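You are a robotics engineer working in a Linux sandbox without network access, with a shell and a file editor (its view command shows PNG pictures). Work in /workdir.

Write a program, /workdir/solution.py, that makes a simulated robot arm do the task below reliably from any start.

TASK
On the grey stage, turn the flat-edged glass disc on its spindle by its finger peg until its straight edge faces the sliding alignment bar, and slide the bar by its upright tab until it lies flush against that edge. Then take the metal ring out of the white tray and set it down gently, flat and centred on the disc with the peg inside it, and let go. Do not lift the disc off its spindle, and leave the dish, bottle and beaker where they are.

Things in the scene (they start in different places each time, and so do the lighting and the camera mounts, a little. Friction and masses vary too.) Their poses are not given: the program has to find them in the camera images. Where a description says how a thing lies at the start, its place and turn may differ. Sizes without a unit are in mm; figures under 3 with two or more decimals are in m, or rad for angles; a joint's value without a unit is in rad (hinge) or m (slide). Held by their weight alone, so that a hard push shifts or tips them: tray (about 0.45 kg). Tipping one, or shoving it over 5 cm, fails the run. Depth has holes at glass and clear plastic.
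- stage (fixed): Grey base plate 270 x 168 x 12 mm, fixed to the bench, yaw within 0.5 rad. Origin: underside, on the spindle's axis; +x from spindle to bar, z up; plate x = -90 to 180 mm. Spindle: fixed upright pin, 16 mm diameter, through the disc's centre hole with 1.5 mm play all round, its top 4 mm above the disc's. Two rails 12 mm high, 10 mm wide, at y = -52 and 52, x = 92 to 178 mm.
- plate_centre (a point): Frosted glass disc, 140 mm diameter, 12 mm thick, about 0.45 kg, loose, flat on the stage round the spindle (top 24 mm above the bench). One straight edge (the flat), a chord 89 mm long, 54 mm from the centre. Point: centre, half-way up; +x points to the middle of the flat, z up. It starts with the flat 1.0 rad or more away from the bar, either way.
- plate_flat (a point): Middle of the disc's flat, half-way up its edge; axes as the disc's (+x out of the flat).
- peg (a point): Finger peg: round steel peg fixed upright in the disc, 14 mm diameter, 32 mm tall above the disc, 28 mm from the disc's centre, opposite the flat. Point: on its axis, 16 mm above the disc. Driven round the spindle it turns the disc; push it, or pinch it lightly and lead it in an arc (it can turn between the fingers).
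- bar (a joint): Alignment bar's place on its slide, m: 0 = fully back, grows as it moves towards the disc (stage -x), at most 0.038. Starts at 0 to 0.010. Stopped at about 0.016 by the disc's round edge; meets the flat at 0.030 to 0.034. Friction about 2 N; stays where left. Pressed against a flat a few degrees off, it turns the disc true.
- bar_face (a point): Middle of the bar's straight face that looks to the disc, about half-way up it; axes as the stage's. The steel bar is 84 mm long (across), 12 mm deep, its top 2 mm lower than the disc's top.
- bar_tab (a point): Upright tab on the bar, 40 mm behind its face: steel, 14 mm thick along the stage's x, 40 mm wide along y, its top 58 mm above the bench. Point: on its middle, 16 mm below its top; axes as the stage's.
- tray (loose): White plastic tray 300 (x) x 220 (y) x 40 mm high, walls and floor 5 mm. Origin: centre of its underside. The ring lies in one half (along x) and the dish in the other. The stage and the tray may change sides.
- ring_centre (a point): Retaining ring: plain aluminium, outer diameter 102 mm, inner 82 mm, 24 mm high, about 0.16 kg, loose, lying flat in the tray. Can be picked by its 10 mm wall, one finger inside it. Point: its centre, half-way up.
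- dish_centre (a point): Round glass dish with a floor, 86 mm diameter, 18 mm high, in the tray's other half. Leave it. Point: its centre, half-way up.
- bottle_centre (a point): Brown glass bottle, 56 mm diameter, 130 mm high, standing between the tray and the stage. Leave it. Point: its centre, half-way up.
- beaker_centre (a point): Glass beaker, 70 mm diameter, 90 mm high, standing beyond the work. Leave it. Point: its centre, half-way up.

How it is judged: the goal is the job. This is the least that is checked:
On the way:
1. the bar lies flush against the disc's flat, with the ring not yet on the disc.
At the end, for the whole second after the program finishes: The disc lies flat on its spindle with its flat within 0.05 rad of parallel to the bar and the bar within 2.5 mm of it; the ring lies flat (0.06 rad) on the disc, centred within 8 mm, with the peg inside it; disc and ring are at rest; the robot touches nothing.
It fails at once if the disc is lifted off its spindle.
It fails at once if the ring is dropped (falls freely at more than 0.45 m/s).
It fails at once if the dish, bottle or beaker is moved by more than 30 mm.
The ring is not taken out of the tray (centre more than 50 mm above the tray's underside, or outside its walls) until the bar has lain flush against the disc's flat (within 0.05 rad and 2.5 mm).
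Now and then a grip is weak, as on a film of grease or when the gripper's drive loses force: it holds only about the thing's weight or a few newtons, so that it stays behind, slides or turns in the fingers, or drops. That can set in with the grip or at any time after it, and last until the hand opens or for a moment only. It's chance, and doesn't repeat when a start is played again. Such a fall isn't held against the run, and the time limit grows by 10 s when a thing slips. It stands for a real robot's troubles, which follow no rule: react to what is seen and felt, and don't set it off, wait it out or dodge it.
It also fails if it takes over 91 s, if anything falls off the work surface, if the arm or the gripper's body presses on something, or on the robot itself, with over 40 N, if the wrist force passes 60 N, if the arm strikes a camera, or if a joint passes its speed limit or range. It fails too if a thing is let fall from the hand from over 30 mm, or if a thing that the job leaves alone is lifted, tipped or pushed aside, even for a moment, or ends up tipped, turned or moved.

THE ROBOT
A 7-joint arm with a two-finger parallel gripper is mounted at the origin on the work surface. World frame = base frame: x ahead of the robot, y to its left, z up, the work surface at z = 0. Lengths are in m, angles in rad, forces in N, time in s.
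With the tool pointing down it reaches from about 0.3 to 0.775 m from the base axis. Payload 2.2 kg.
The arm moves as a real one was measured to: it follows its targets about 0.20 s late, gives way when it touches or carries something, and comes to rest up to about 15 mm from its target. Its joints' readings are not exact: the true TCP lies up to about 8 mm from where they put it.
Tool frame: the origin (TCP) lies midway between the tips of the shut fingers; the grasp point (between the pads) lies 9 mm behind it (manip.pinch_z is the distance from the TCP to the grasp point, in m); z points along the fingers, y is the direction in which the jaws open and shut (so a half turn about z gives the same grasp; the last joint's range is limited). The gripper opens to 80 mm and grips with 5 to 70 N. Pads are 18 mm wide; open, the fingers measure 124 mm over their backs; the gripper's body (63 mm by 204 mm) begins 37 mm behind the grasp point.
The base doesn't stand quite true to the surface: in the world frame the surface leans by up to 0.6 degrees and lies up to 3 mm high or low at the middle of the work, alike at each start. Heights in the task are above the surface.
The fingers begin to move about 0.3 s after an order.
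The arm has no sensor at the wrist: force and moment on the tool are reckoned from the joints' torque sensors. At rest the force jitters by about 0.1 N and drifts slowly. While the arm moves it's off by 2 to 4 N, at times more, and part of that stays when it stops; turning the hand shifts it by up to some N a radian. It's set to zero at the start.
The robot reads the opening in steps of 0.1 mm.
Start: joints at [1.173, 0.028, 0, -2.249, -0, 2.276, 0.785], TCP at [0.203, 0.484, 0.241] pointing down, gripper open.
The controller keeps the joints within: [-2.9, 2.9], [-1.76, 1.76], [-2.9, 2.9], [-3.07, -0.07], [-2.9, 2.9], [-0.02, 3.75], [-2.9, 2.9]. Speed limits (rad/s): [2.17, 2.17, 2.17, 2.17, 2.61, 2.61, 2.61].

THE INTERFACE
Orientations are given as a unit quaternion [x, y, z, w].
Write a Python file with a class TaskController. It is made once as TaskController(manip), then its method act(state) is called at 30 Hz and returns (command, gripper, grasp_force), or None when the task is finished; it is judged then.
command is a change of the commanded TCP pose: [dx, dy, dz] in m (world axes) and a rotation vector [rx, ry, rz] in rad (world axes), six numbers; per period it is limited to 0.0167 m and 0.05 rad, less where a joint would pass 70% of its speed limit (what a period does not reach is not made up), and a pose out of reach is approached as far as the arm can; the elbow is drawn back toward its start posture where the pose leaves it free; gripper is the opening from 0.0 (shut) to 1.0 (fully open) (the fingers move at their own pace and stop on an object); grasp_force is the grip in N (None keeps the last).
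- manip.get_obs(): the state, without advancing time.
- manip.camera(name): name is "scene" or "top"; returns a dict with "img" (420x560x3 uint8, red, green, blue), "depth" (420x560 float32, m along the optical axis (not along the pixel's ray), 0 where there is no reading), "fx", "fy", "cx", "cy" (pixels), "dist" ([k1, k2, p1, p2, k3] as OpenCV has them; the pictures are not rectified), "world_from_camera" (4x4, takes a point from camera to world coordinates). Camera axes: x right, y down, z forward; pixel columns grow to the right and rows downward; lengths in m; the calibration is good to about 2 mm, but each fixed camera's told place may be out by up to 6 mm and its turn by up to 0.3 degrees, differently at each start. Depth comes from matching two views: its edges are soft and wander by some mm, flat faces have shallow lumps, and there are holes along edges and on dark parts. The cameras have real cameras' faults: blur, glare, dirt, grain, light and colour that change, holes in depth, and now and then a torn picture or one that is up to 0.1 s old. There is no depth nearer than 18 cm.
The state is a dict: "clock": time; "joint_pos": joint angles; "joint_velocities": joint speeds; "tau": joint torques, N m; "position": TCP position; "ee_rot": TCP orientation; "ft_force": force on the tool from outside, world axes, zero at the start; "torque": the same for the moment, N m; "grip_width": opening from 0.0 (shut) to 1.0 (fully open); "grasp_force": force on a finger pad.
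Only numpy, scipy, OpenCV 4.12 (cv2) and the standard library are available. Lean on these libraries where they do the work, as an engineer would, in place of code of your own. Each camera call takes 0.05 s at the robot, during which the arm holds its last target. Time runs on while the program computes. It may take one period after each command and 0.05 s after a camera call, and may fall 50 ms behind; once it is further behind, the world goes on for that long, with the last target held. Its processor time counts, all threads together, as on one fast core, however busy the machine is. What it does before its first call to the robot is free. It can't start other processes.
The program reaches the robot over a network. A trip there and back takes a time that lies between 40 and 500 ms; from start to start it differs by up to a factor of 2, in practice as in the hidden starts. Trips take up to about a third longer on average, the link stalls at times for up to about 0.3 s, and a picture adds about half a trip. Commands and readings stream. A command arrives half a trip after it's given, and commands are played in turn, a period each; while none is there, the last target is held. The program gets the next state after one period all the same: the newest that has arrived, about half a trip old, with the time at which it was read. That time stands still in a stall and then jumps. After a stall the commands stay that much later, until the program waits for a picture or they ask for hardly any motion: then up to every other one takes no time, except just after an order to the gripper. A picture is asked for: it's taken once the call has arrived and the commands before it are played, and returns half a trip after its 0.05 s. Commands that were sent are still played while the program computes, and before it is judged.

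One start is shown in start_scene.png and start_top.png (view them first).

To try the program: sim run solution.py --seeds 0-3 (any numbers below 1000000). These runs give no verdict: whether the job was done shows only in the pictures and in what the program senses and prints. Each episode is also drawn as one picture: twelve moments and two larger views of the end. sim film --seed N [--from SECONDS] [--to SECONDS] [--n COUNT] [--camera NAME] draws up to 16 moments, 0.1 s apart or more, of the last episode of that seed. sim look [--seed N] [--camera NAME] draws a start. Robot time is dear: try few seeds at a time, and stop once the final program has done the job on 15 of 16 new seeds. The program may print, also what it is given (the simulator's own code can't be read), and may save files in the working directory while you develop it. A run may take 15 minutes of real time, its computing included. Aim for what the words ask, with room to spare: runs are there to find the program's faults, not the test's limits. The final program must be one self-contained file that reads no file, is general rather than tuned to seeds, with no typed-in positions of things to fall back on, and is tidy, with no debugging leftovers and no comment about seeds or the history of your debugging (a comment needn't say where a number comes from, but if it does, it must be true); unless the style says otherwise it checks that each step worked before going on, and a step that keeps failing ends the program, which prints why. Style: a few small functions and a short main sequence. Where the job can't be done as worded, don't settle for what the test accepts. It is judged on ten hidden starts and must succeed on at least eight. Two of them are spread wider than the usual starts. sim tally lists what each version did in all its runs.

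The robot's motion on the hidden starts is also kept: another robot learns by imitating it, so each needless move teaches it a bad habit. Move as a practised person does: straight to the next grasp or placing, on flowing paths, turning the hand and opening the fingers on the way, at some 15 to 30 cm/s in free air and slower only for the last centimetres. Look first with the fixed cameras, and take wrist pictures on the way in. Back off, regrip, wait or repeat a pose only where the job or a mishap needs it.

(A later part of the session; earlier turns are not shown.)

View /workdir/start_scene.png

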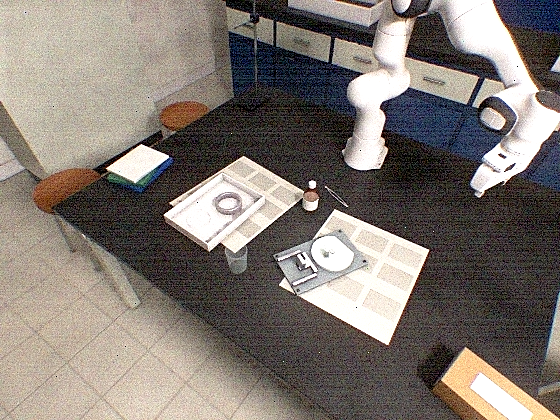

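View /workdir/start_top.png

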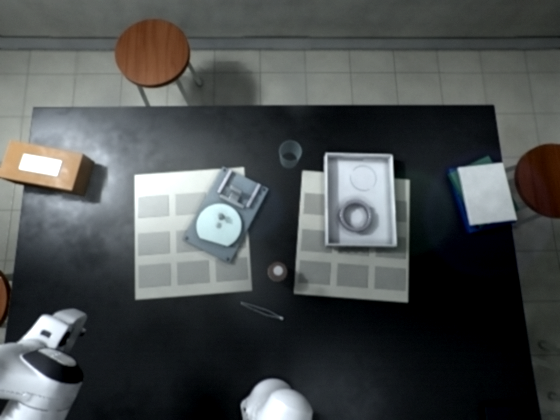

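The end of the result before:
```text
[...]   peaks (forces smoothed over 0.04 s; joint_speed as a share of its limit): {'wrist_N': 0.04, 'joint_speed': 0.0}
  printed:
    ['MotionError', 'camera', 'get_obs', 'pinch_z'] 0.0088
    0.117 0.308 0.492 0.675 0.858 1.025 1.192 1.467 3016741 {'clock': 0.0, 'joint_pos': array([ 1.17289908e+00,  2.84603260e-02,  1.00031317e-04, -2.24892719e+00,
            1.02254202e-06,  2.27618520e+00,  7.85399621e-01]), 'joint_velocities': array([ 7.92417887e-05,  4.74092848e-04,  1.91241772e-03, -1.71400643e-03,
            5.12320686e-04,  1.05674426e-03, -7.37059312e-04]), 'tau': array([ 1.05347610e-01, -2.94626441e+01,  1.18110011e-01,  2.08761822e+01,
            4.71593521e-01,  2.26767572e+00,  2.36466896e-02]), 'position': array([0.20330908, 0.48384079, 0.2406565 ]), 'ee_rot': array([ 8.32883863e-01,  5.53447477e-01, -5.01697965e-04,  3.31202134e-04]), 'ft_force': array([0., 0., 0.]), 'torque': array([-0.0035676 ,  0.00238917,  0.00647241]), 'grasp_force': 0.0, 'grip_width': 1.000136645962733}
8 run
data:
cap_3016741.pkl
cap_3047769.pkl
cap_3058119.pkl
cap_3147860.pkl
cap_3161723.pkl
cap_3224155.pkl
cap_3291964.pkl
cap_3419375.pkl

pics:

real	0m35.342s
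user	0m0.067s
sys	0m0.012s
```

```bash
cd /workdir; i=0; for h in 3224155 3047769 3161723 3291964 3058119 3147860 3419375 3016741; do mv data/cap_$h.pkl data/s$i.pkl; i=$((i+1)); done
cat > v.py <<'E'
import pickle,numpy as np,cv2
np.set_printoptions(precision=4,suppress=True)
rows=[]
for i in range(8):
    d=pickle.load(open(f'data/s{i}.pkl','rb'))
    if i<2:
      for n in('top','scene'):
        c=d[n][0]; print(n,{k:v for k,v in c.items() if k not in('img','depth')})
    rows.append(np.hstack([d['top'][0]['img'],d['scene'][0]['img']]))
cv2.imwrite('a.png',np.hstack([np.vstack(rows[:4]),np.vstack(rows[4:])])[...,::-1])
E
python3 v.py; ls -R run
```

View /workdir/a.png

```text
top {'fx': 373.12333333333333, 'fy': 373.12333333333333, 'cx': 279.5, 'cy': 209.5, 'dist': array([-0.05,  0.06,  0.  ,  0.  ,  0.  ]), 'world_from_camera': array([[-0.0245, -0.9737,  0.2264,  0.3224],
       [-0.9997,  0.026 ,  0.0035, -0.0269],
       [-0.0093, -0.2262, -0.974 ,  1.1834],
       [ 0.    ,  0.    ,  0.    ,  1.    ]])}
scene {'fx': 349.5625, 'fy': 349.5625, 'cx': 278.27500000000003, 'cy': 225.86249999999998, 'dist': array([0.0319, 0.    , 0.    , 0.    , 0.    ]), 'world_from_camera': array([[-0.5675,  0.6362, -0.5226,  1.1927],
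       [ 0.8233,  0.446 , -0.351 ,  0.4154],
       [ 0.0098, -0.6295, -0.7769,  0.9955],
       [ 0.    ,  0.    ,  0.    ,  1.    ]])}
top {'fx': 373.12333333333333, 'fy': 373.12333333333333, 'cx': 279.5, 'cy': 209.5, 'dist': array([-0.05,  0.06,  0.  ,  0.  ,  0.  ]), 'world_from_camera': array([[-0.0389, -0.9715,  0.234 ,  0.3048],
       [-0.9991,  0.0418,  0.0074, -0.0164],
       [-0.017 , -0.2335, -0.9722,  1.2045],
       [ 0.    ,  0.    ,  0.    ,  1.    ]])}
scene {'fx': 349.5625, 'fy': 349.5625, 'cx': 278.27500000000003, 'cy': 225.86249999999998, 'dist': array([0.0319, 0.    , 0.    , 0.    , 0.    ]), 'world_from_camera': array([[-0.5383,  0.6487, -0.538 ,  1.1958],
       [ 0.8427,  0.4208, -0.3359,  0.3943],
       [ 0.0085, -0.6342, -0.7732,  0.957 ],
       [ 0.    ,  0.    ,  0.    ,  1.    ]])}
ls: cannot access 'run': No such file or directory
```

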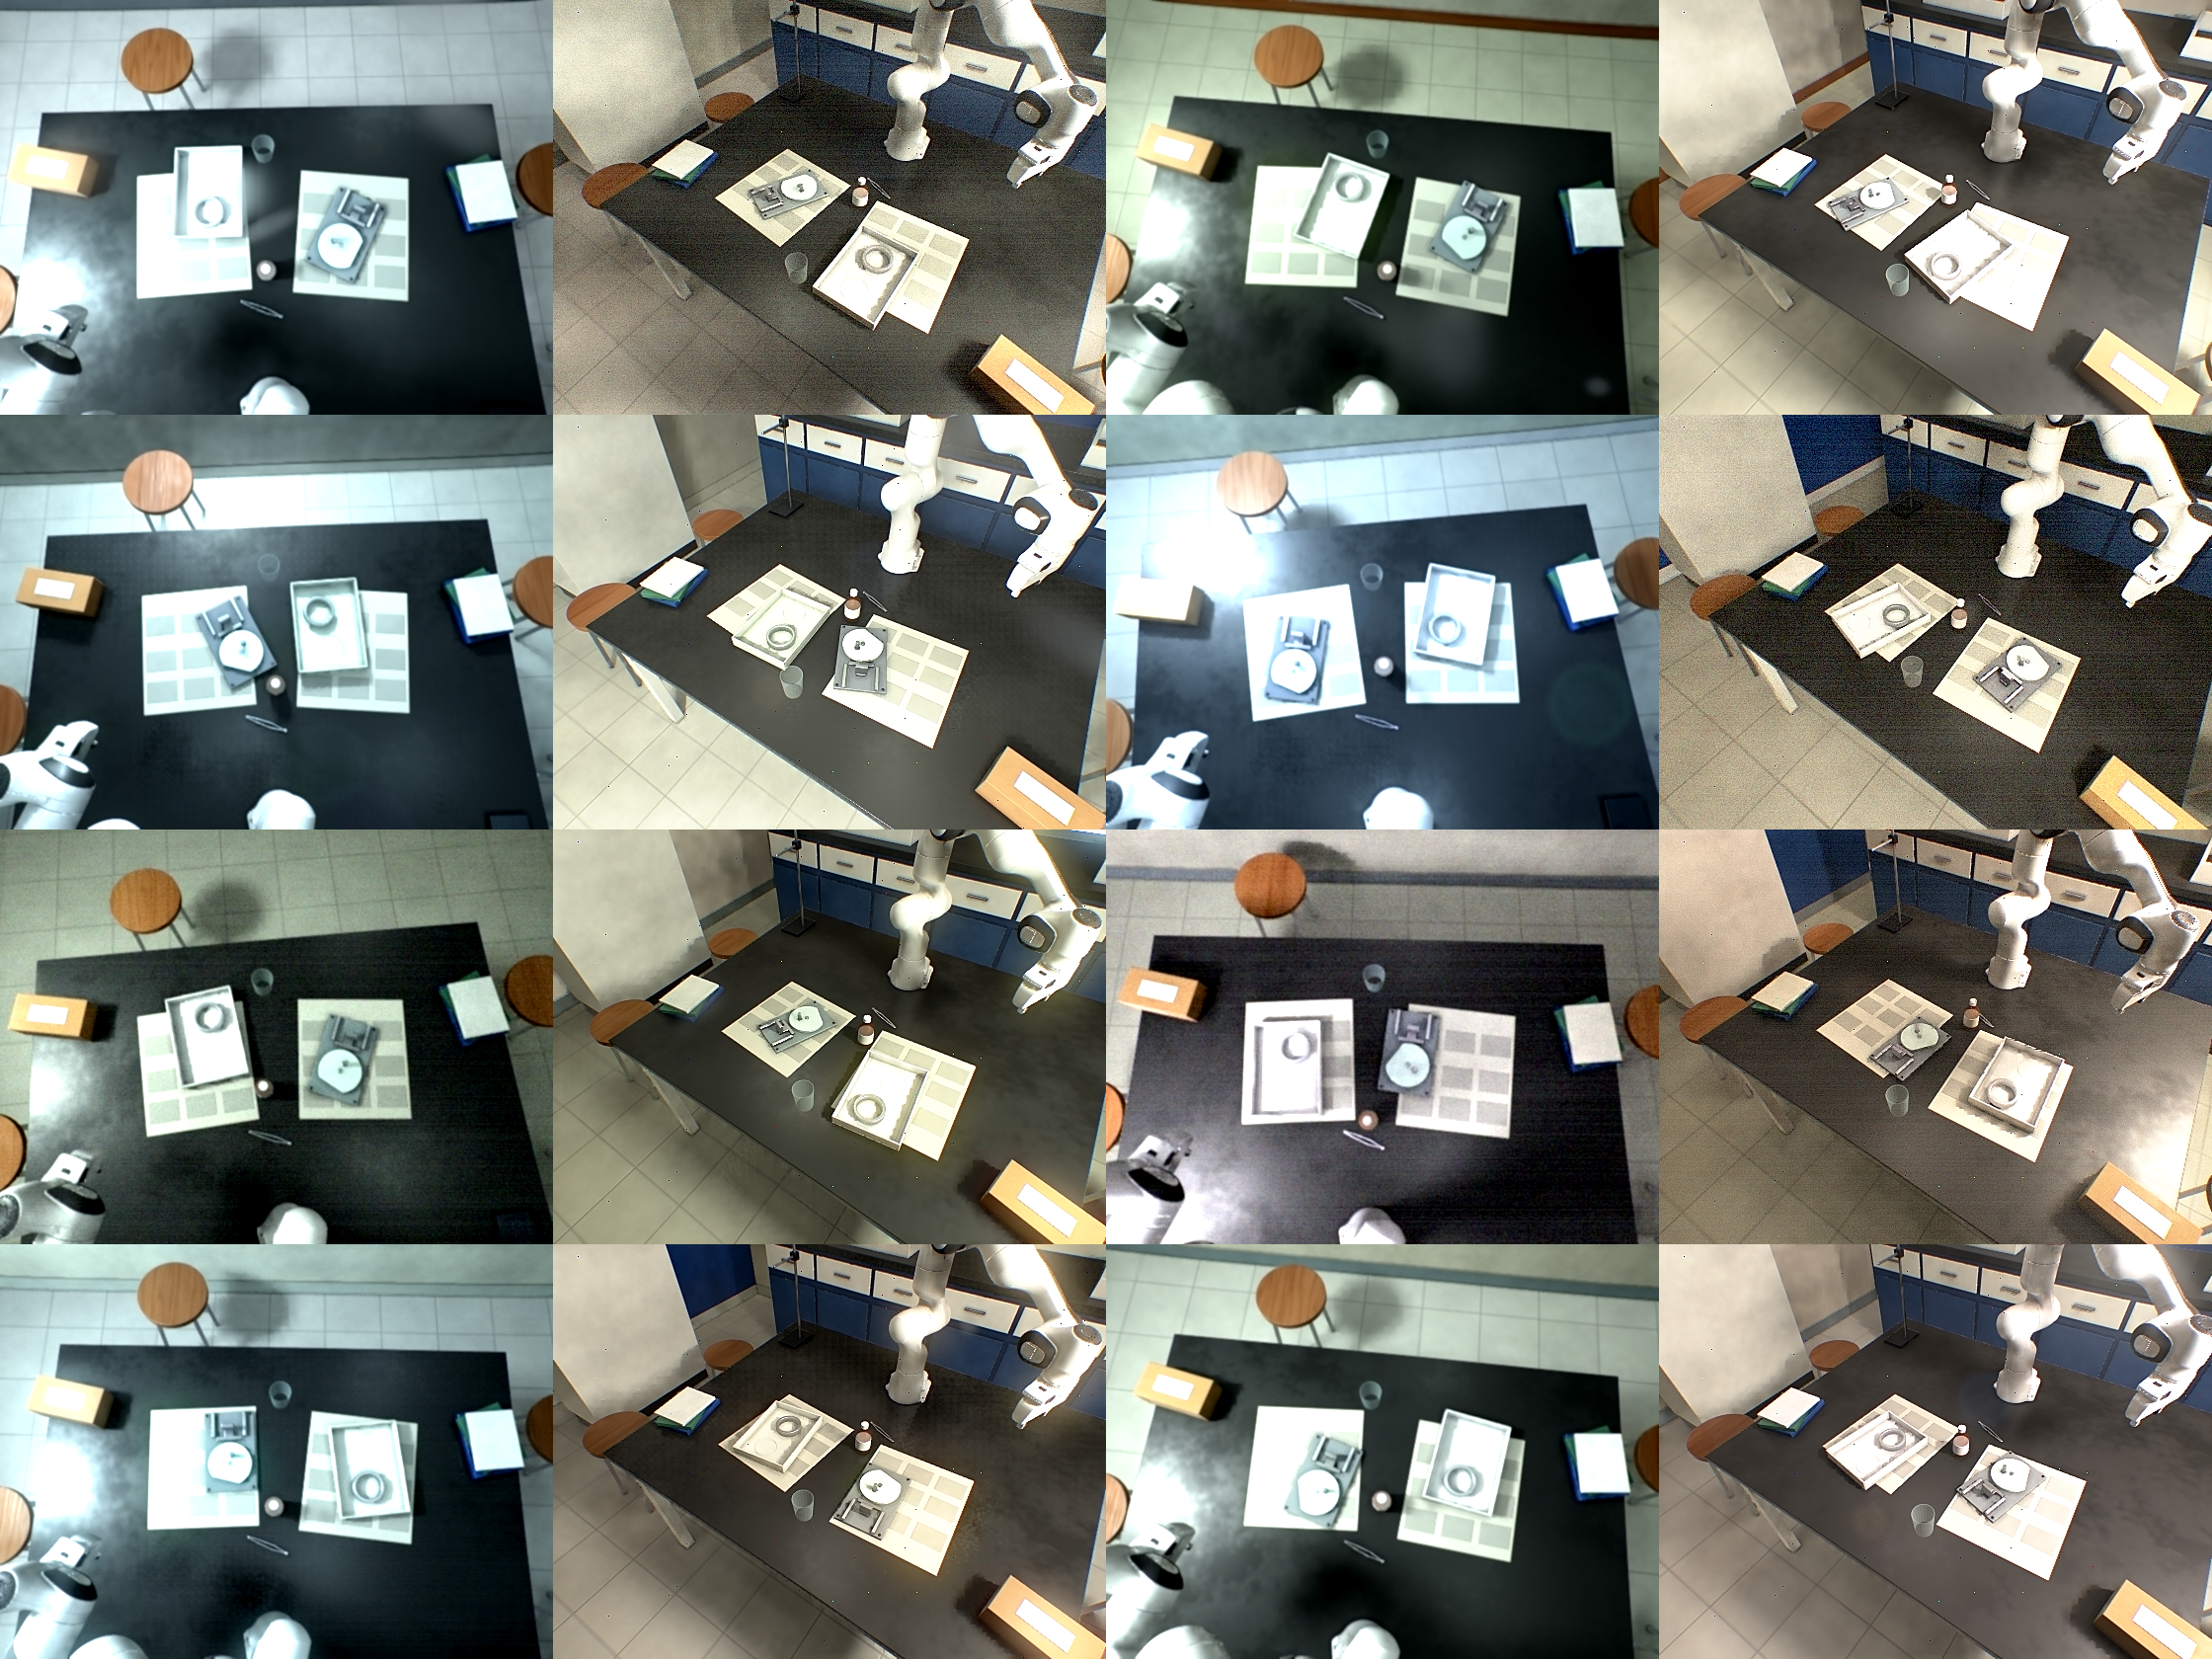

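```bash
cd /workdir; cat > lib.py <<'E'
import pickle,numpy as np,cv2
np.set_printoptions(precision=4,suppress=True,linewidth=160)
def K(c): return np.array([[c['fx'],0,c['cx']],[0,c['fy'],c['cy']],[0,0,1]])
def proj(c,P):
    T=np.linalg.inv(c['world_from_camera']); Q=P@T[:3,:3].T+T[:3,3]
    x=Q[...,:2]/Q[...,2:]; r2=(x**2).sum(-1,keepdims=True); k=c['dist']
    return x*(1+k[0]*r2+k[1]*r2**2+k[4]*r2**3)*[c['fx'],c['fy']]+[c['cx'],c['cy']]
def cloud(c,depth):
    v,u=np.mgrid[:420,:560]
    x=cv2.undistortPoints(np.stack([u,v],-1).reshape(-1,1,2).astype(float),K(c),c['dist']).reshape(420,560,2)
    P=np.dstack([x,np.ones((420,560))])*depth[...,None]; T=c['world_from_camera']
    return P@T[:3,:3].T+T[:3,3]
def ortho(c,img,cx,cy,z,half,res,interp=cv2.INTER_CUBIC):
    a=np.arange(-half,half,res); X,Y=np.meshgrid(cx-a,cy-a,indexing='ij')
    uv=proj(c,np.dstack([X,Y,np.full_like(X,z)])).astype(np.float32)
    return cv2.remap(img,uv[...,0],uv[...,1],interp)
def hcol(z,lo=-.01,hi=.06):
    o=cv2.applyColorMap(np.clip(np.nan_to_num((z-lo)/(hi-lo))*255,0,255).astype(np.uint8),cv2.COLORMAP_TURBO)[...,::-1].copy(); o[np.isnan(z)]=0; return o
E
cat > v.py <<'E'
from lib import *
import warnings; warnings.simplefilter('ignore')
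rows=[]
for i in (0,3,4,6):
    d=pickle.load(open(f'data/s{i}.pkl','rb')); r=[]
    for n in('top','scene'):
        c=d[n][0]; img=np.median([x['img'] for x in d[n]],0).astype(np.uint8)
        D=np.array([x['depth'] for x in d[n]]); D[D==0]=np.nan; D=np.nanmedian(D,0)
        z=cloud(c,D)[...,2].astype(np.float32)
        r+=[ortho(c,img,.55,0,.024,.42,.0015)[110:460],hcol(ortho(c,z,.55,0,.024,.42,.0015,cv2.INTER_NEAREST))[110:460]]
    rows.append(np.hstack(r))
cv2.imwrite('a.png',np.vstack(rows)[...,::-1])
E
python3 v.py
```

View /workdir/a.png

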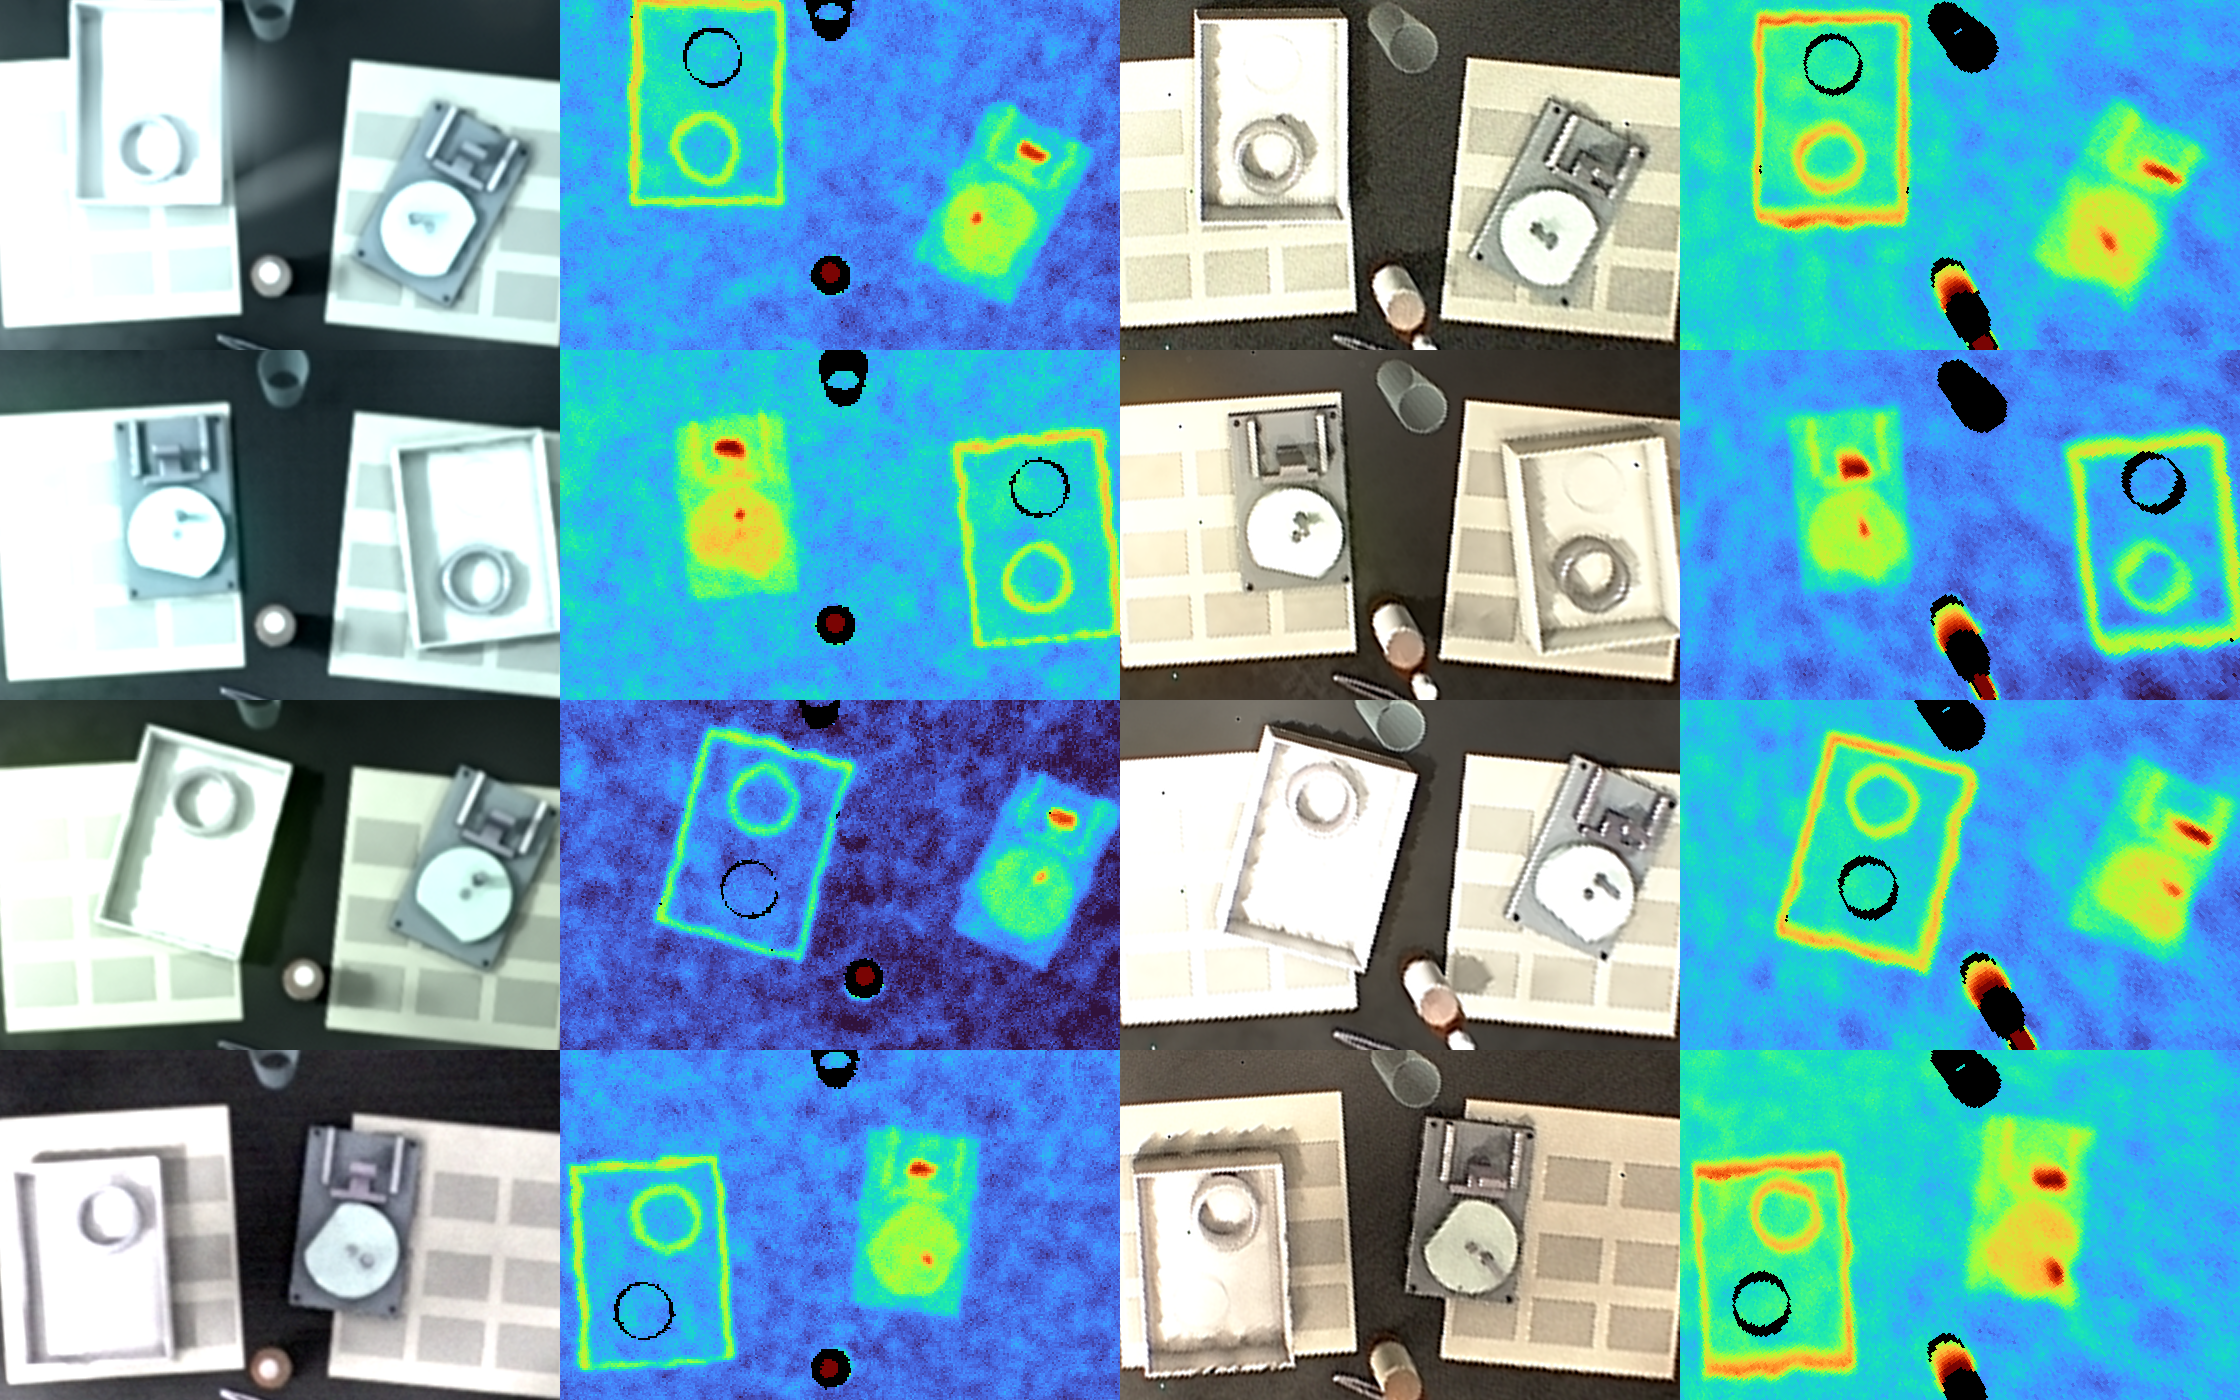

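```bash
cd /workdir; cat > v.py <<'E'
from lib import *
import warnings; warnings.simplefilter('ignore')
rows=[]
for i,(px,py) in zip((0,3,4,6),((445,200),(178,150),(478,170),(355,175))):
    d=pickle.load(open(f'data/s{i}.pkl','rb')); r=[]
    x=.97-(py+110)*.0015;y=.42-px*.0015
    for n in('top','scene'):
        c=d[n][0]; img=np.mean([x['img'] for x in d[n]],0).astype(np.uint8)
        r+=[ortho(c,c['img'],x,y,.024,.17,.0007),ortho(c,img,x,y,.024,.17,.0007)]
    rows.append(np.hstack(r))
cv2.imwrite('a.png',np.vstack(rows)[...,::-1])
E
python3 v.py; sim look --seed 0 --camera wrist; sim film --seed 0 --n 2
```

View /workdir/a.png

```text
picture: /workdir/pics/part_0_0.png
refused: cameras: scene, top
```

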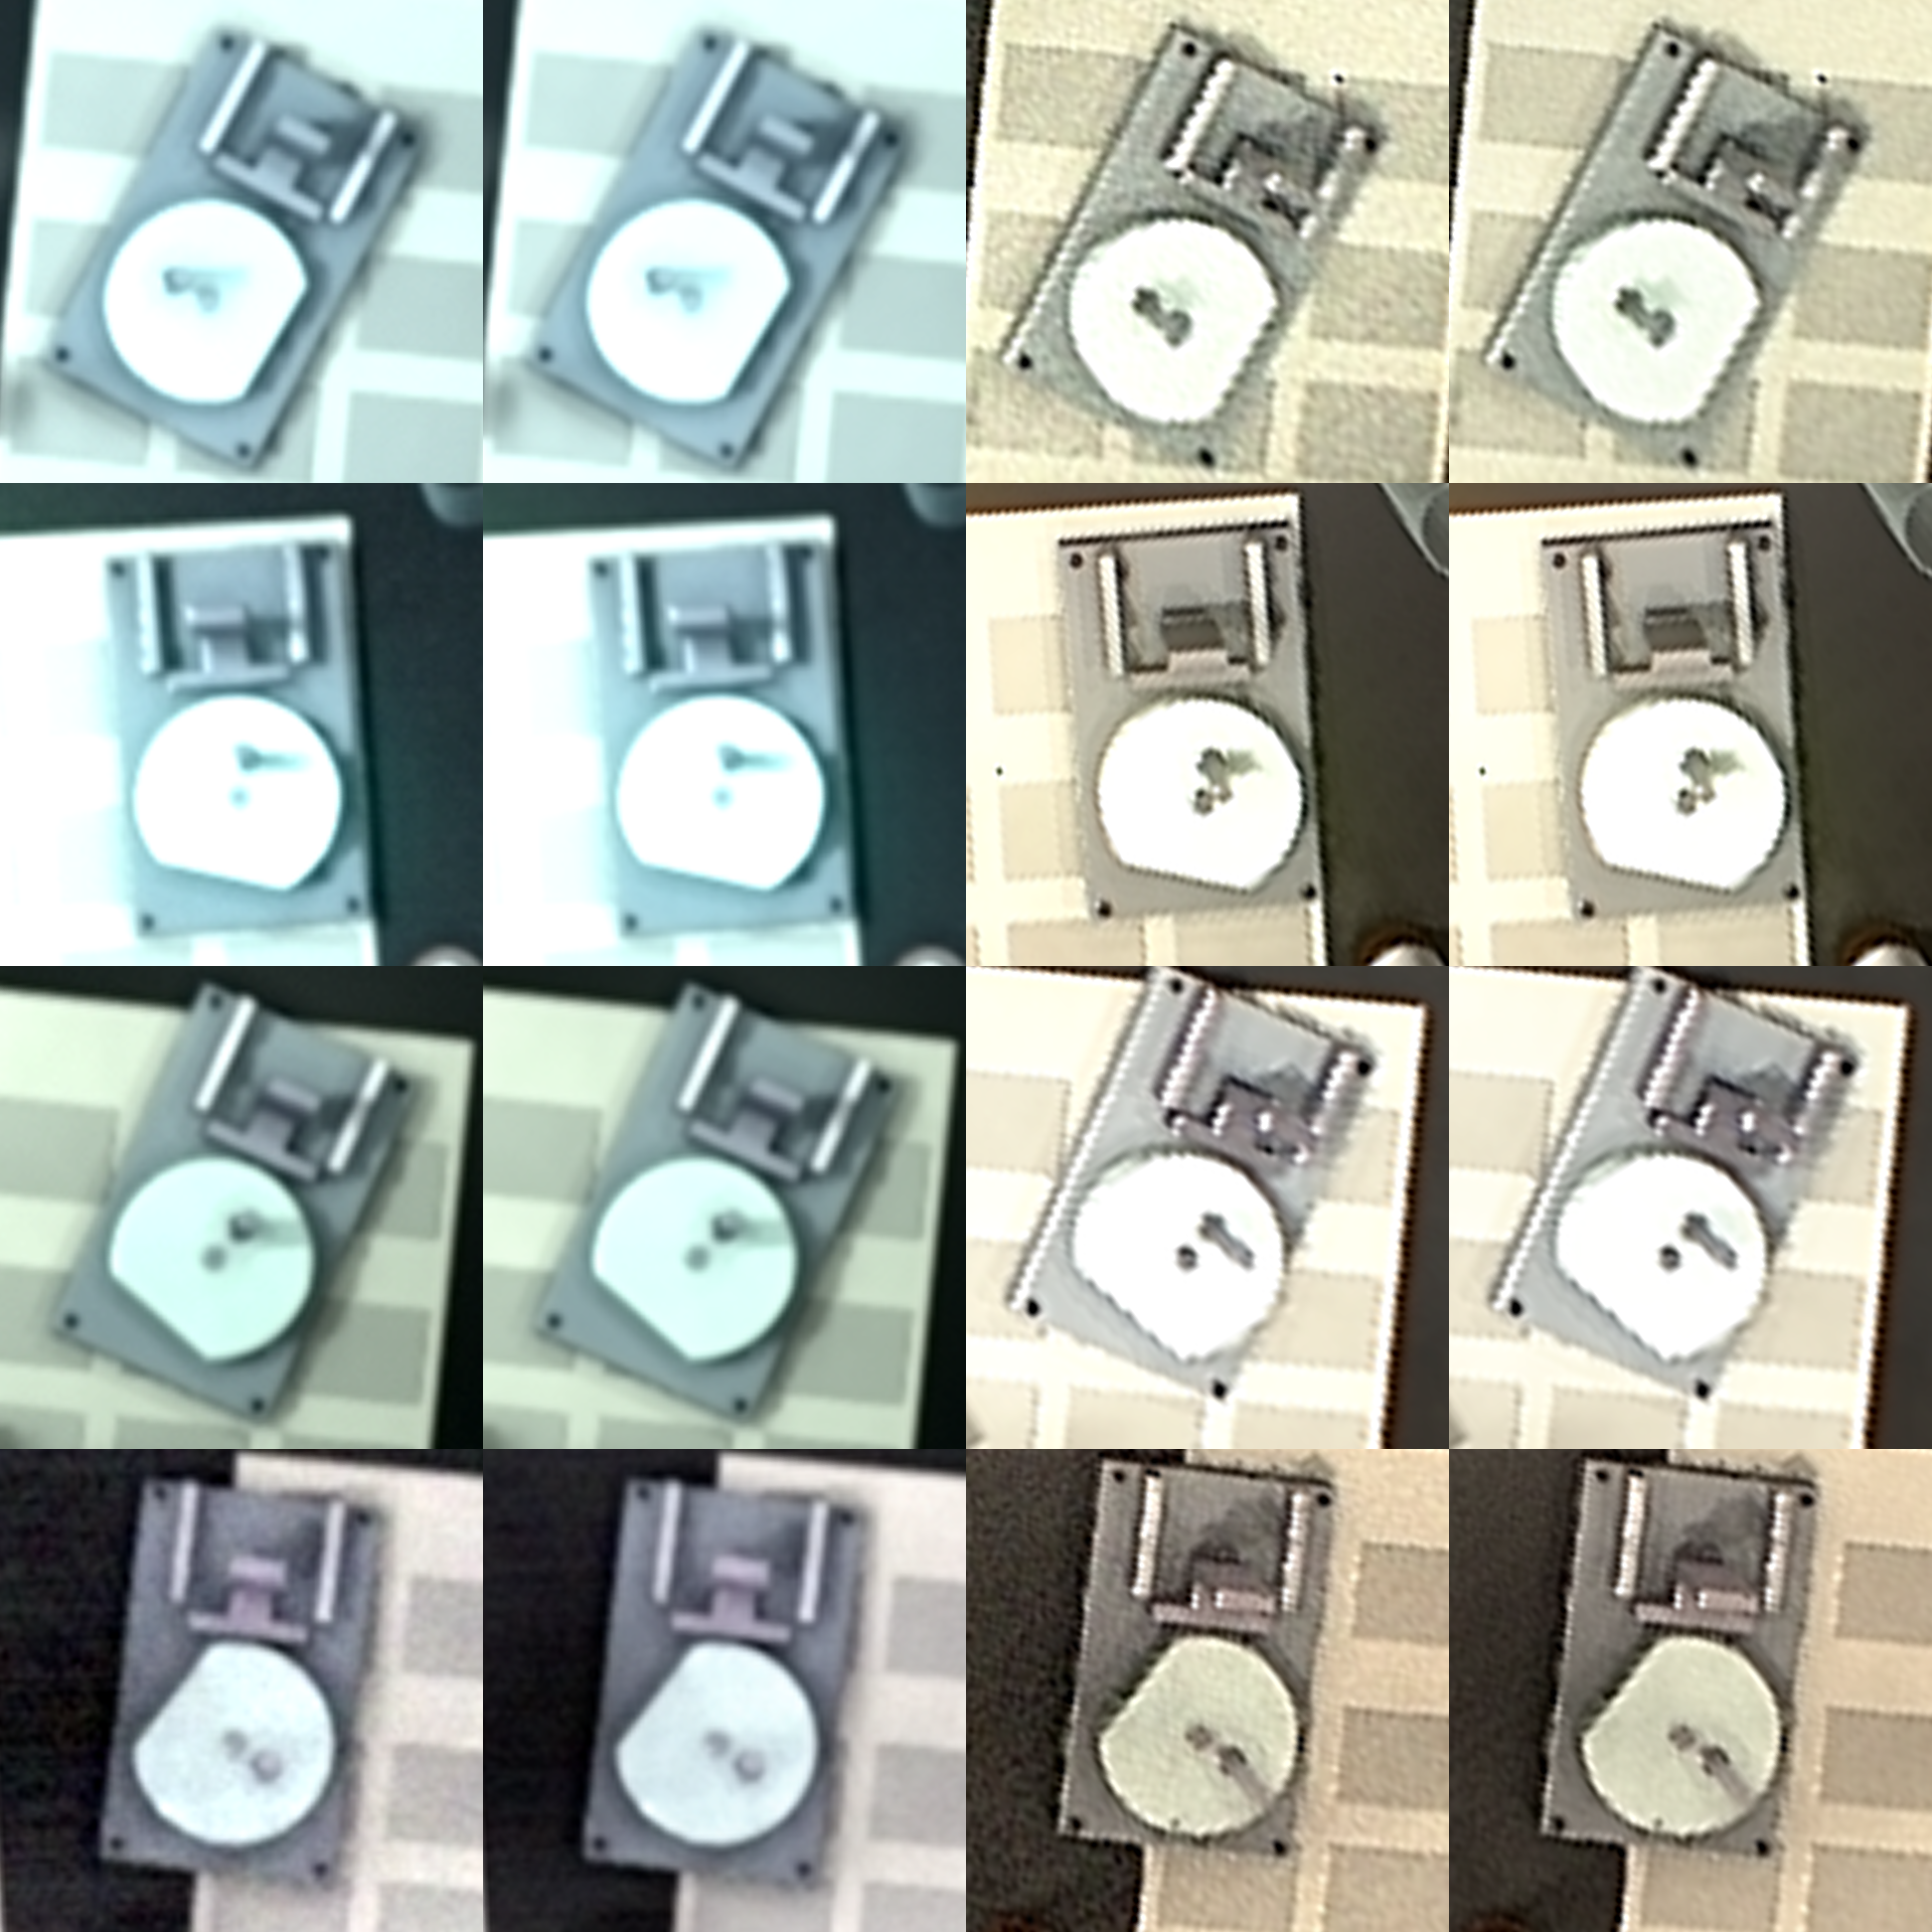

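```bash
cd /workdir; cat > per.py <<'E'
import cv2
import numpy as np
from scipy import ndimage, optimize
from scipy.spatial.transform import Rotation

PLATE_TOP, DISC_TOP, TAB_TOP = 0.012, 0.024, 0.058
DISC_R, FLAT_DIST, PEG_ORBIT = 0.070, 0.054, 0.028
RING_R, RING_H, TRAY_FLOOR = 0.046, 0.024, 0.005
SCREWS = np.array([[x, y] for x in (-0.080, 0.170) for y in (-0.074, 0.074)])
CELL = 0.003
GRID = np.stack(np.meshgrid(np.arange(0.15, 0.95, CELL), np.arange(-0.55, 0.55, CELL), indexing="ij"), -1)

def unit(a):
    return np.stack([np.cos(a), np.sin(a)], -1)
def turned(xy, a):
    c, s = np.cos(a), np.sin(a)
    return np.asarray(xy) @ np.array([[c, s], [-s, c]])
def at_height(xy, z):
    xy = np.asarray(xy, float)
    return np.concatenate([xy, np.broadcast_to(z, xy.shape[:-1])[..., None]], -1)
def wrap(a, period=2*np.pi):
    return (a + period/2) % period - period/2

class View:
    rays = {}
    def __init__(self, name, shots):
        shot = shots[0]
        self.pose = np.asarray(shot["world_from_camera"])
        self.focal, self.middle = np.array([shot["fx"], shot["fy"]]), np.array([shot["cx"], shot["cy"]])
        self.dist = np.asarray(shot["dist"])
        grey = np.median([cv2.cvtColor(s["img"], cv2.COLOR_RGB2GRAY) for s in shots], 0)
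        self.grey = cv2.GaussianBlur(grey.astype(np.float32), (0, 0), 0.6)
        depths = np.array([s["depth"] for s in shots])
        count = (depths > 0).sum(0)
        self.holes = (count <= len(shots) / 2).astype(np.float32)
        depth = depths.sum(0) / np.maximum(count, 1)
        if name not in self.rays:
            pixels = np.indices(depth.shape)[::-1].reshape(2, -1).T[:, None].astype(np.float32)
            matrix = np.array([[shot["fx"], 0, shot["cx"]], [0, shot["fy"], shot["cy"]], [0, 0, 1]])
            self.rays[name] = at_height(cv2.undistortPoints(pixels, matrix, self.dist).reshape(*depth.shape, 2), 1.0) @ self.pose[:3,:3].T
        eye = self.pose[:3, 3]
        cloud = eye + self.rays[name] * depth[..., None]
        p = cloud[::4, ::4].reshape(-1, 3)
        p = p[(p[:,0] > .2) & (p[:,0] < .85) & (abs(p[:,1]) < .5) & (abs(p[:,2]) < .05)]
        plane = np.array([0, 0, np.median(p[:,2])])
        for band in (0.010, 0.007, 0.005, 0.004):
            near = p[abs(at_height(p[:,:2], 1.0) @ plane - p[:,2]) < band]
            plane = np.linalg.lstsq(at_height(near[:,:2], 1.0), near[:,2], rcond=None)[0]
        self.plane = plane
        bench = cloud[..., :2] @ plane[:2] + plane[2]
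        self.cloud = eye + (cloud - eye) * (eye[2] / (eye[2] - bench))[..., None]
        self.height = np.where(count > 0, self.cloud[..., 2], 0).astype(np.float32)
    def pixel(self, points):
        q = (points - self.pose[:3, 3]) @ self.pose[:3, :3]
        xy = q[..., :2] / q[..., 2:]
        r2 = (xy ** 2).sum(-1, keepdims=True)
        return xy * (1 + r2 * (self.dist[0] + r2 * (self.dist[1] + r2*self.dist[4]))) * self.focal + self.middle
    def sample(self, image, points):
        uv = self.pixel(points)
        return ndimage.map_coordinates(image, [uv[..., 1], uv[..., 0]], order=1, mode="nearest")
    def plan(self, image, z):
        uv = self.pixel(at_height(GRID, z)).astype(np.float32)
        return cv2.remap(image, uv[..., 0], uv[..., 1], cv2.INTER_LINEAR)

def patch(radius):
    a = np.arange(-round(radius / CELL), round(radius / CELL) + 1) * CELL
    return np.stack(np.meshgrid(a, a, indexing="ij"), -1)

def match(plan, template):
    """Normalised correlation"""
    n = len(template) // 2
    plan = cv2.copyMakeBorder(plan, n, n, n, n, cv2.BORDER_CONSTANT)
    return cv2.matchTemplate(plan, cv2.GaussianBlur(template.astype(np.float32), (0, 0), 1.2), cv2.TM_CCOEFF_NORMED)
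def peak(score):
    i = np.unravel_index(np.argmax(score), score.shape)
    return float(score[i]), GRID[i]

def stage_relief(xy):
    x, y = xy[..., 0] + 0.045, abs(xy[..., 1])
    h = PLATE_TOP * ((abs(x - 0.045) < 0.135) & (y < 0.084))
    h[(np.hypot(x, y) < DISC_R - 0.002) | ((abs(x - 0.135) < 0.043) & (abs(y - 0.052) < 0.005))] = DISC_TOP
    h[(abs(x - 0.100) < 0.02) & (y < 0.015)] = DISC_TOP
    h[(abs(x - 0.121) < 0.009) & (y < 0.020)] = 0.045
    return h

def best_fit(score, guess, spans, step):
    """grid + refine"""
    res = optimize.minimize(lambda p: -score(p), guess, method="Nelder-Mead",
        options=dict(initial_simplex=np.vstack([guess, guess + np.diag(spans)]), xatol=1e-4, fatol=1e-3))
    return res.x, -res.fun

def disc_outline():
    half = np.arccos(FLAT_DIST / DISC_R)
    normals = unit(np.linspace(half + 0.08, 2 * np.pi - half - 0.08, 60))
    along = np.linspace(-0.038, 0.038, 20)
    flat = np.stack([np.full(20, FLAT_DIST), along], -1)
    return np.vstack([DISC_R * normals, flat]), np.vstack([normals, np.tile([1.0, 0.0], (20, 1))])
EDGE, NORMAL = disc_outline()
def disc_contrast(view, pose, reach):
    pts = pose[:2] + turned([EDGE - reach * NORMAL, EDGE + reach * NORMAL], pose[2])
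    inside, outside = view.sample(view.grey, at_height(pts, DISC_TOP))
    return np.tanh((inside - outside) / 80)
def find_disc(view, guess):
    starts = [np.r_[guess, a] for a in np.arange(0, 2*np.pi, 0.2)]
    pose = max(starts, key=lambda p: disc_contrast(view, p, 0.008).mean())
    pose, _ = best_fit(lambda p: disc_contrast(view, p, 0.006).mean(), pose, [.004,.004,.15], 0)
    pose = max([np.r_[pose[:2], a] for a in np.arange(0, 2*np.pi, 0.1)], key=lambda p: disc_contrast(view, p, 0.004).mean())
    return best_fit(lambda p: disc_contrast(view, p, 0.0025).mean(), pose, [.002,.002,.05], 0)
def screw_contrast(view, pose):
    c = pose[:2] + turned(SCREWS, pose[2])
    ring = c[:, None] + 0.007 * unit(np.arange(8) * np.pi / 4)
    return (np.median(view.sample(view.grey, at_height(ring, PLATE_TOP+.001)),1) - view.sample(view.grey, at_height(c, PLATE_TOP+.001))).mean()
def find_stage(view):
    plan = np.clip(view.plan(view.height, 0.018), 0, 0.05)
    xy = patch(0.165)
    s, mid, yaw = max((peak(match(plan, stage_relief(turned(xy, -a)))) + (a,) for a in np.arange(-0.9, 0.91, 0.1)), key=lambda t: t[0])
    return s, mid - 0.045 * unit(yaw), yaw
def find_ring(view, z):
    plan = np.clip(view.plan(view.height, z), 0, 0.06)
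    r = np.linalg.norm(patch(0.057), axis=-1)
    return peak(match(plan, abs(r - RING_R) < 0.005))
E
cat > t1.py <<'E'
from per import *
import pickle,time
np.set_printoptions(precision=4,suppress=True,linewidth=160)
for i in range(8):
    d=pickle.load(open(f'data/s{i}.pkl','rb'))
    for n in('top','scene'):
        t=time.time(); v=View(n,d[n][:3]); t1=time.time()
        s,c,yaw=find_stage(v); t2=time.time()
        pose,q=find_disc(v,c)
        y2=max(yaw+np.arange(-.15,.15,.005),key=lambda a:screw_contrast(v,np.r_[pose[:2],a]))
        sp,sq=best_fit(lambda p:screw_contrast(v,p),np.r_[pose[:2],y2],[.002,.002,.01],0)
        t3=time.time()
        pts=[]
        for S in SCREWS:
            c0=sp[:2]+turned(S,sp[2])
            r,_=best_fit(lambda p:-v.sample(v.grey,at_height(p[None],.013))[0],c0,[.001,.001],0)
            pts.append(turned(r-pose[:2],-sp[2])*1000)
        print(i,n,f'{s:.2f}',c,f'{yaw:.2f}',pose,f'{q:.2f}',sp,f'{sq:.0f}',find_ring(v,.025),np.round(np.diff([t,t1,t2,t3]),2),v.plane,'\n      ',np.round(pts,1).ravel())
E
python3 t1.py
```

```text
0 top 0.94 [ 0.4675 -0.2254] -0.50 [ 0.4626 -0.2228  4.1852] 0.68 [ 0.4638 -0.2231 -0.4906] 45 (0.8294039368629456, array([0.582, 0.203])) [0.22 0.17 0.16] [ 0.0069  0.009  -0.0008] 
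       [-78.9 -73.  -78.6  71.  172.5 -73.2 171.1  71.3]
0 scene 0.92 [ 0.4495 -0.2254] -0.50 [ 0.4495 -0.2252  4.1917] 0.61 [ 0.4472 -0.2273 -0.4795] 78 (0.8606115579605103, array([0.57 , 0.197])) [0.14 0.17 0.19] [0.0022 0.0114 0.0074] 
       [-81.3 -76.9 -79.   70.  170.2 -77.2 170.9  72.4]
1 top 0.87 [0.5005 0.1094] 0.50 [0.4951 0.1103 2.87  ] 0.74 [0.4938 0.1116 0.4449] 30 (0.8954461812973022, array([ 0.618, -0.151])) [0.07 0.16 0.19] [-0.0019  0.0038 -0.002 ] 
       [-82.2 -72.8 -83.5  74.5 168.3 -71.6 167.2  73.4]
1 scene 0.80 [0.5166 0.1105] 0.40 [0.5177 0.1066 0.5068] 0.38 [0.5171 0.1057 0.4393] 22 (0.7820148468017578, array([ 0.633, -0.154])) [0.06 0.16 0.22] [ 0.0105  0.0144 -0.0134] 
       [-95.2 -70.9 -10.4  77.9 168.8 -72.5 167.3  70.3]
2 top 0.96 [ 0.4686 -0.2205] -0.40 [ 0.4693 -0.2222  5.5017] 0.47 [ 0.461  -0.22   -0.4595] 20 (0.875751256942749, array([0.687, 0.197])) [0.08 0.17 0.19] [ 0.0054  0.0133 -0.0029] 
       [-84.2 -74.3 -91.5  71.3 145.3 -73.  159.1  85.3]
2 scene 0.89 [ 0.4615 -0.1984] -0.50 [ 0.4602 -0.2044  2.4565] 0.69 [ 0.4587 -0.2068 -0.4079] 62 (0.8783658146858215, array([0.678, 0.203])) [0.05 0.17 0.22] [ 0.0035  0.0367 -0.0158] 
       [-76.4 -72.6 -82.3  68.5 169.2 -76.5 169.8  68.4]
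3 top 0.95 [0.5342 0.1535] 0.10 [0.5369 0.1494 5.7205] 0.35 [0.5338 0.1504 0.1188] 21 (0.9004436135292053, array([ 0.462, -0.295])) [0.09 0.15 0.18] [ 0.0332 -0.0016 -0.0053] 
       [-84.8 -81.7 -85.1  83.5 156.7 -62.2 166.7  72.1]
3 scene 0.90 [0.5282 0.1565] 0.10 [0.5276 0.159  2.9341] 0.69 [0.5265 0.1562 0.0824] 86 (0.7246487140655518, array([ 0.465, -0.289])) [0.06 0.2  0.19] [ 0.0038  0.0192 -0.0042] 
       [-82.2 -74.6 -79.9  71.4 168.6 -75.8 168.8  71.3]
4 top 0.94 [ 0.5166 -0.2835] -0.40 [ 0.5204 -0.283   5.4784] 0.44 [ 0.5166 -0.2819 -0.4793] 18 (0.8910403251647949, array([0.654, 0.116])) [0.06 0.16 0.25] [-0.0044  0.0135 -0.0041] 
       [-84.5 -73.7 -91.8  69.6 166.2 -60.2 173.9  77.2]
4 scene 0.89 [ 0.5125 -0.2764] -0.50 [ 0.5163 -0.2786  2.4374] 0.57 [ 0.5156 -0.2809 -0.4214] 93 (0.8759671449661255, array([0.654, 0.119])) [0.07 0.14 0.28] [ 0.0179  0.0287 -0.0228] 
       [-79.6 -76.4 -81.2  68.4 173.3 -72.  170.9  72.8]
5 top 0.95 [0.4539 0.2779] -0.20 [0.4517 0.2779 2.6456] 0.55 [ 0.4525  0.279  -0.2246] 42 (0.8883121013641357, array([ 0.543, -0.22 ])) [0.05 0.17 0.2 ] [0.0088 0.006  0.0042] 
       [-82.4 -73.3 -82.4  73.7 171.7 -71.4 167.7  74.6]
5 scene 0.91 [0.4479 0.2719] -0.20 [0.4488 0.2752 2.6563] 0.70 [ 0.4449  0.2736 -0.2098] 82 (0.7620965838432312, array([ 0.546, -0.226])) [0.05 0.15 0.2 ] [ 0.0121  0.0009 -0.0014] 
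       [-84.2 -75.8 -83.4  69.6 171.6 -75.7 165.5  70.7]
6 top 0.97 [ 0.5072 -0.1105] -0.10 [ 0.5051 -0.1065  0.9003] 0.79 [ 0.5072 -0.1081 -0.1203] 39 (0.8844422698020935, array([0.552, 0.26 ])) [0.05 0.16 0.21] [ 0.0233  0.0119 -0.0083] 
       [-78.2 -71.8 -80.4  74.4 172.1 -71.5 172.   71.4]
6 scene 0.88 [ 0.5072 -0.1075] -0.10 [ 0.511  -0.1057  0.9173] 0.75 [ 0.5097 -0.1073 -0.1238] 66 (0.845080554485321, array([0.558, 0.263])) [0.06 0.17 0.23] [0.0004 0.0125 0.0124] 
       [-77.3 -72.  -78.4  72.7 168.3 -75.  169.7  69.5]
7 top 0.96 [0.4389 0.1909] -0.20 [0.4384 0.1866 5.2188] 0.35 [ 0.438   0.1865 -0.2187] 17 (0.9142591953277588, array([ 0.519, -0.253])) [0.06 0.17 0.16] [-0.0036  0.0149  0.003 ] 
       [-69.5 -76.7 -82.   86.1 161.7 -71.3 167.8  70. ]
7 scene 0.91 [0.428  0.2013] -0.30 [0.4284 0.2    1.8093] 0.65 [ 0.4289  0.1987 -0.2778] 92 (0.7484397292137146, array([ 0.519, -0.25 ])) [0.06 0.15 0.17] [-0.0016  0.0324 -0.0004] 
       [-78.2 -74.3 -82.4  70.  171.2 -72.7 170.2  71.3]
```

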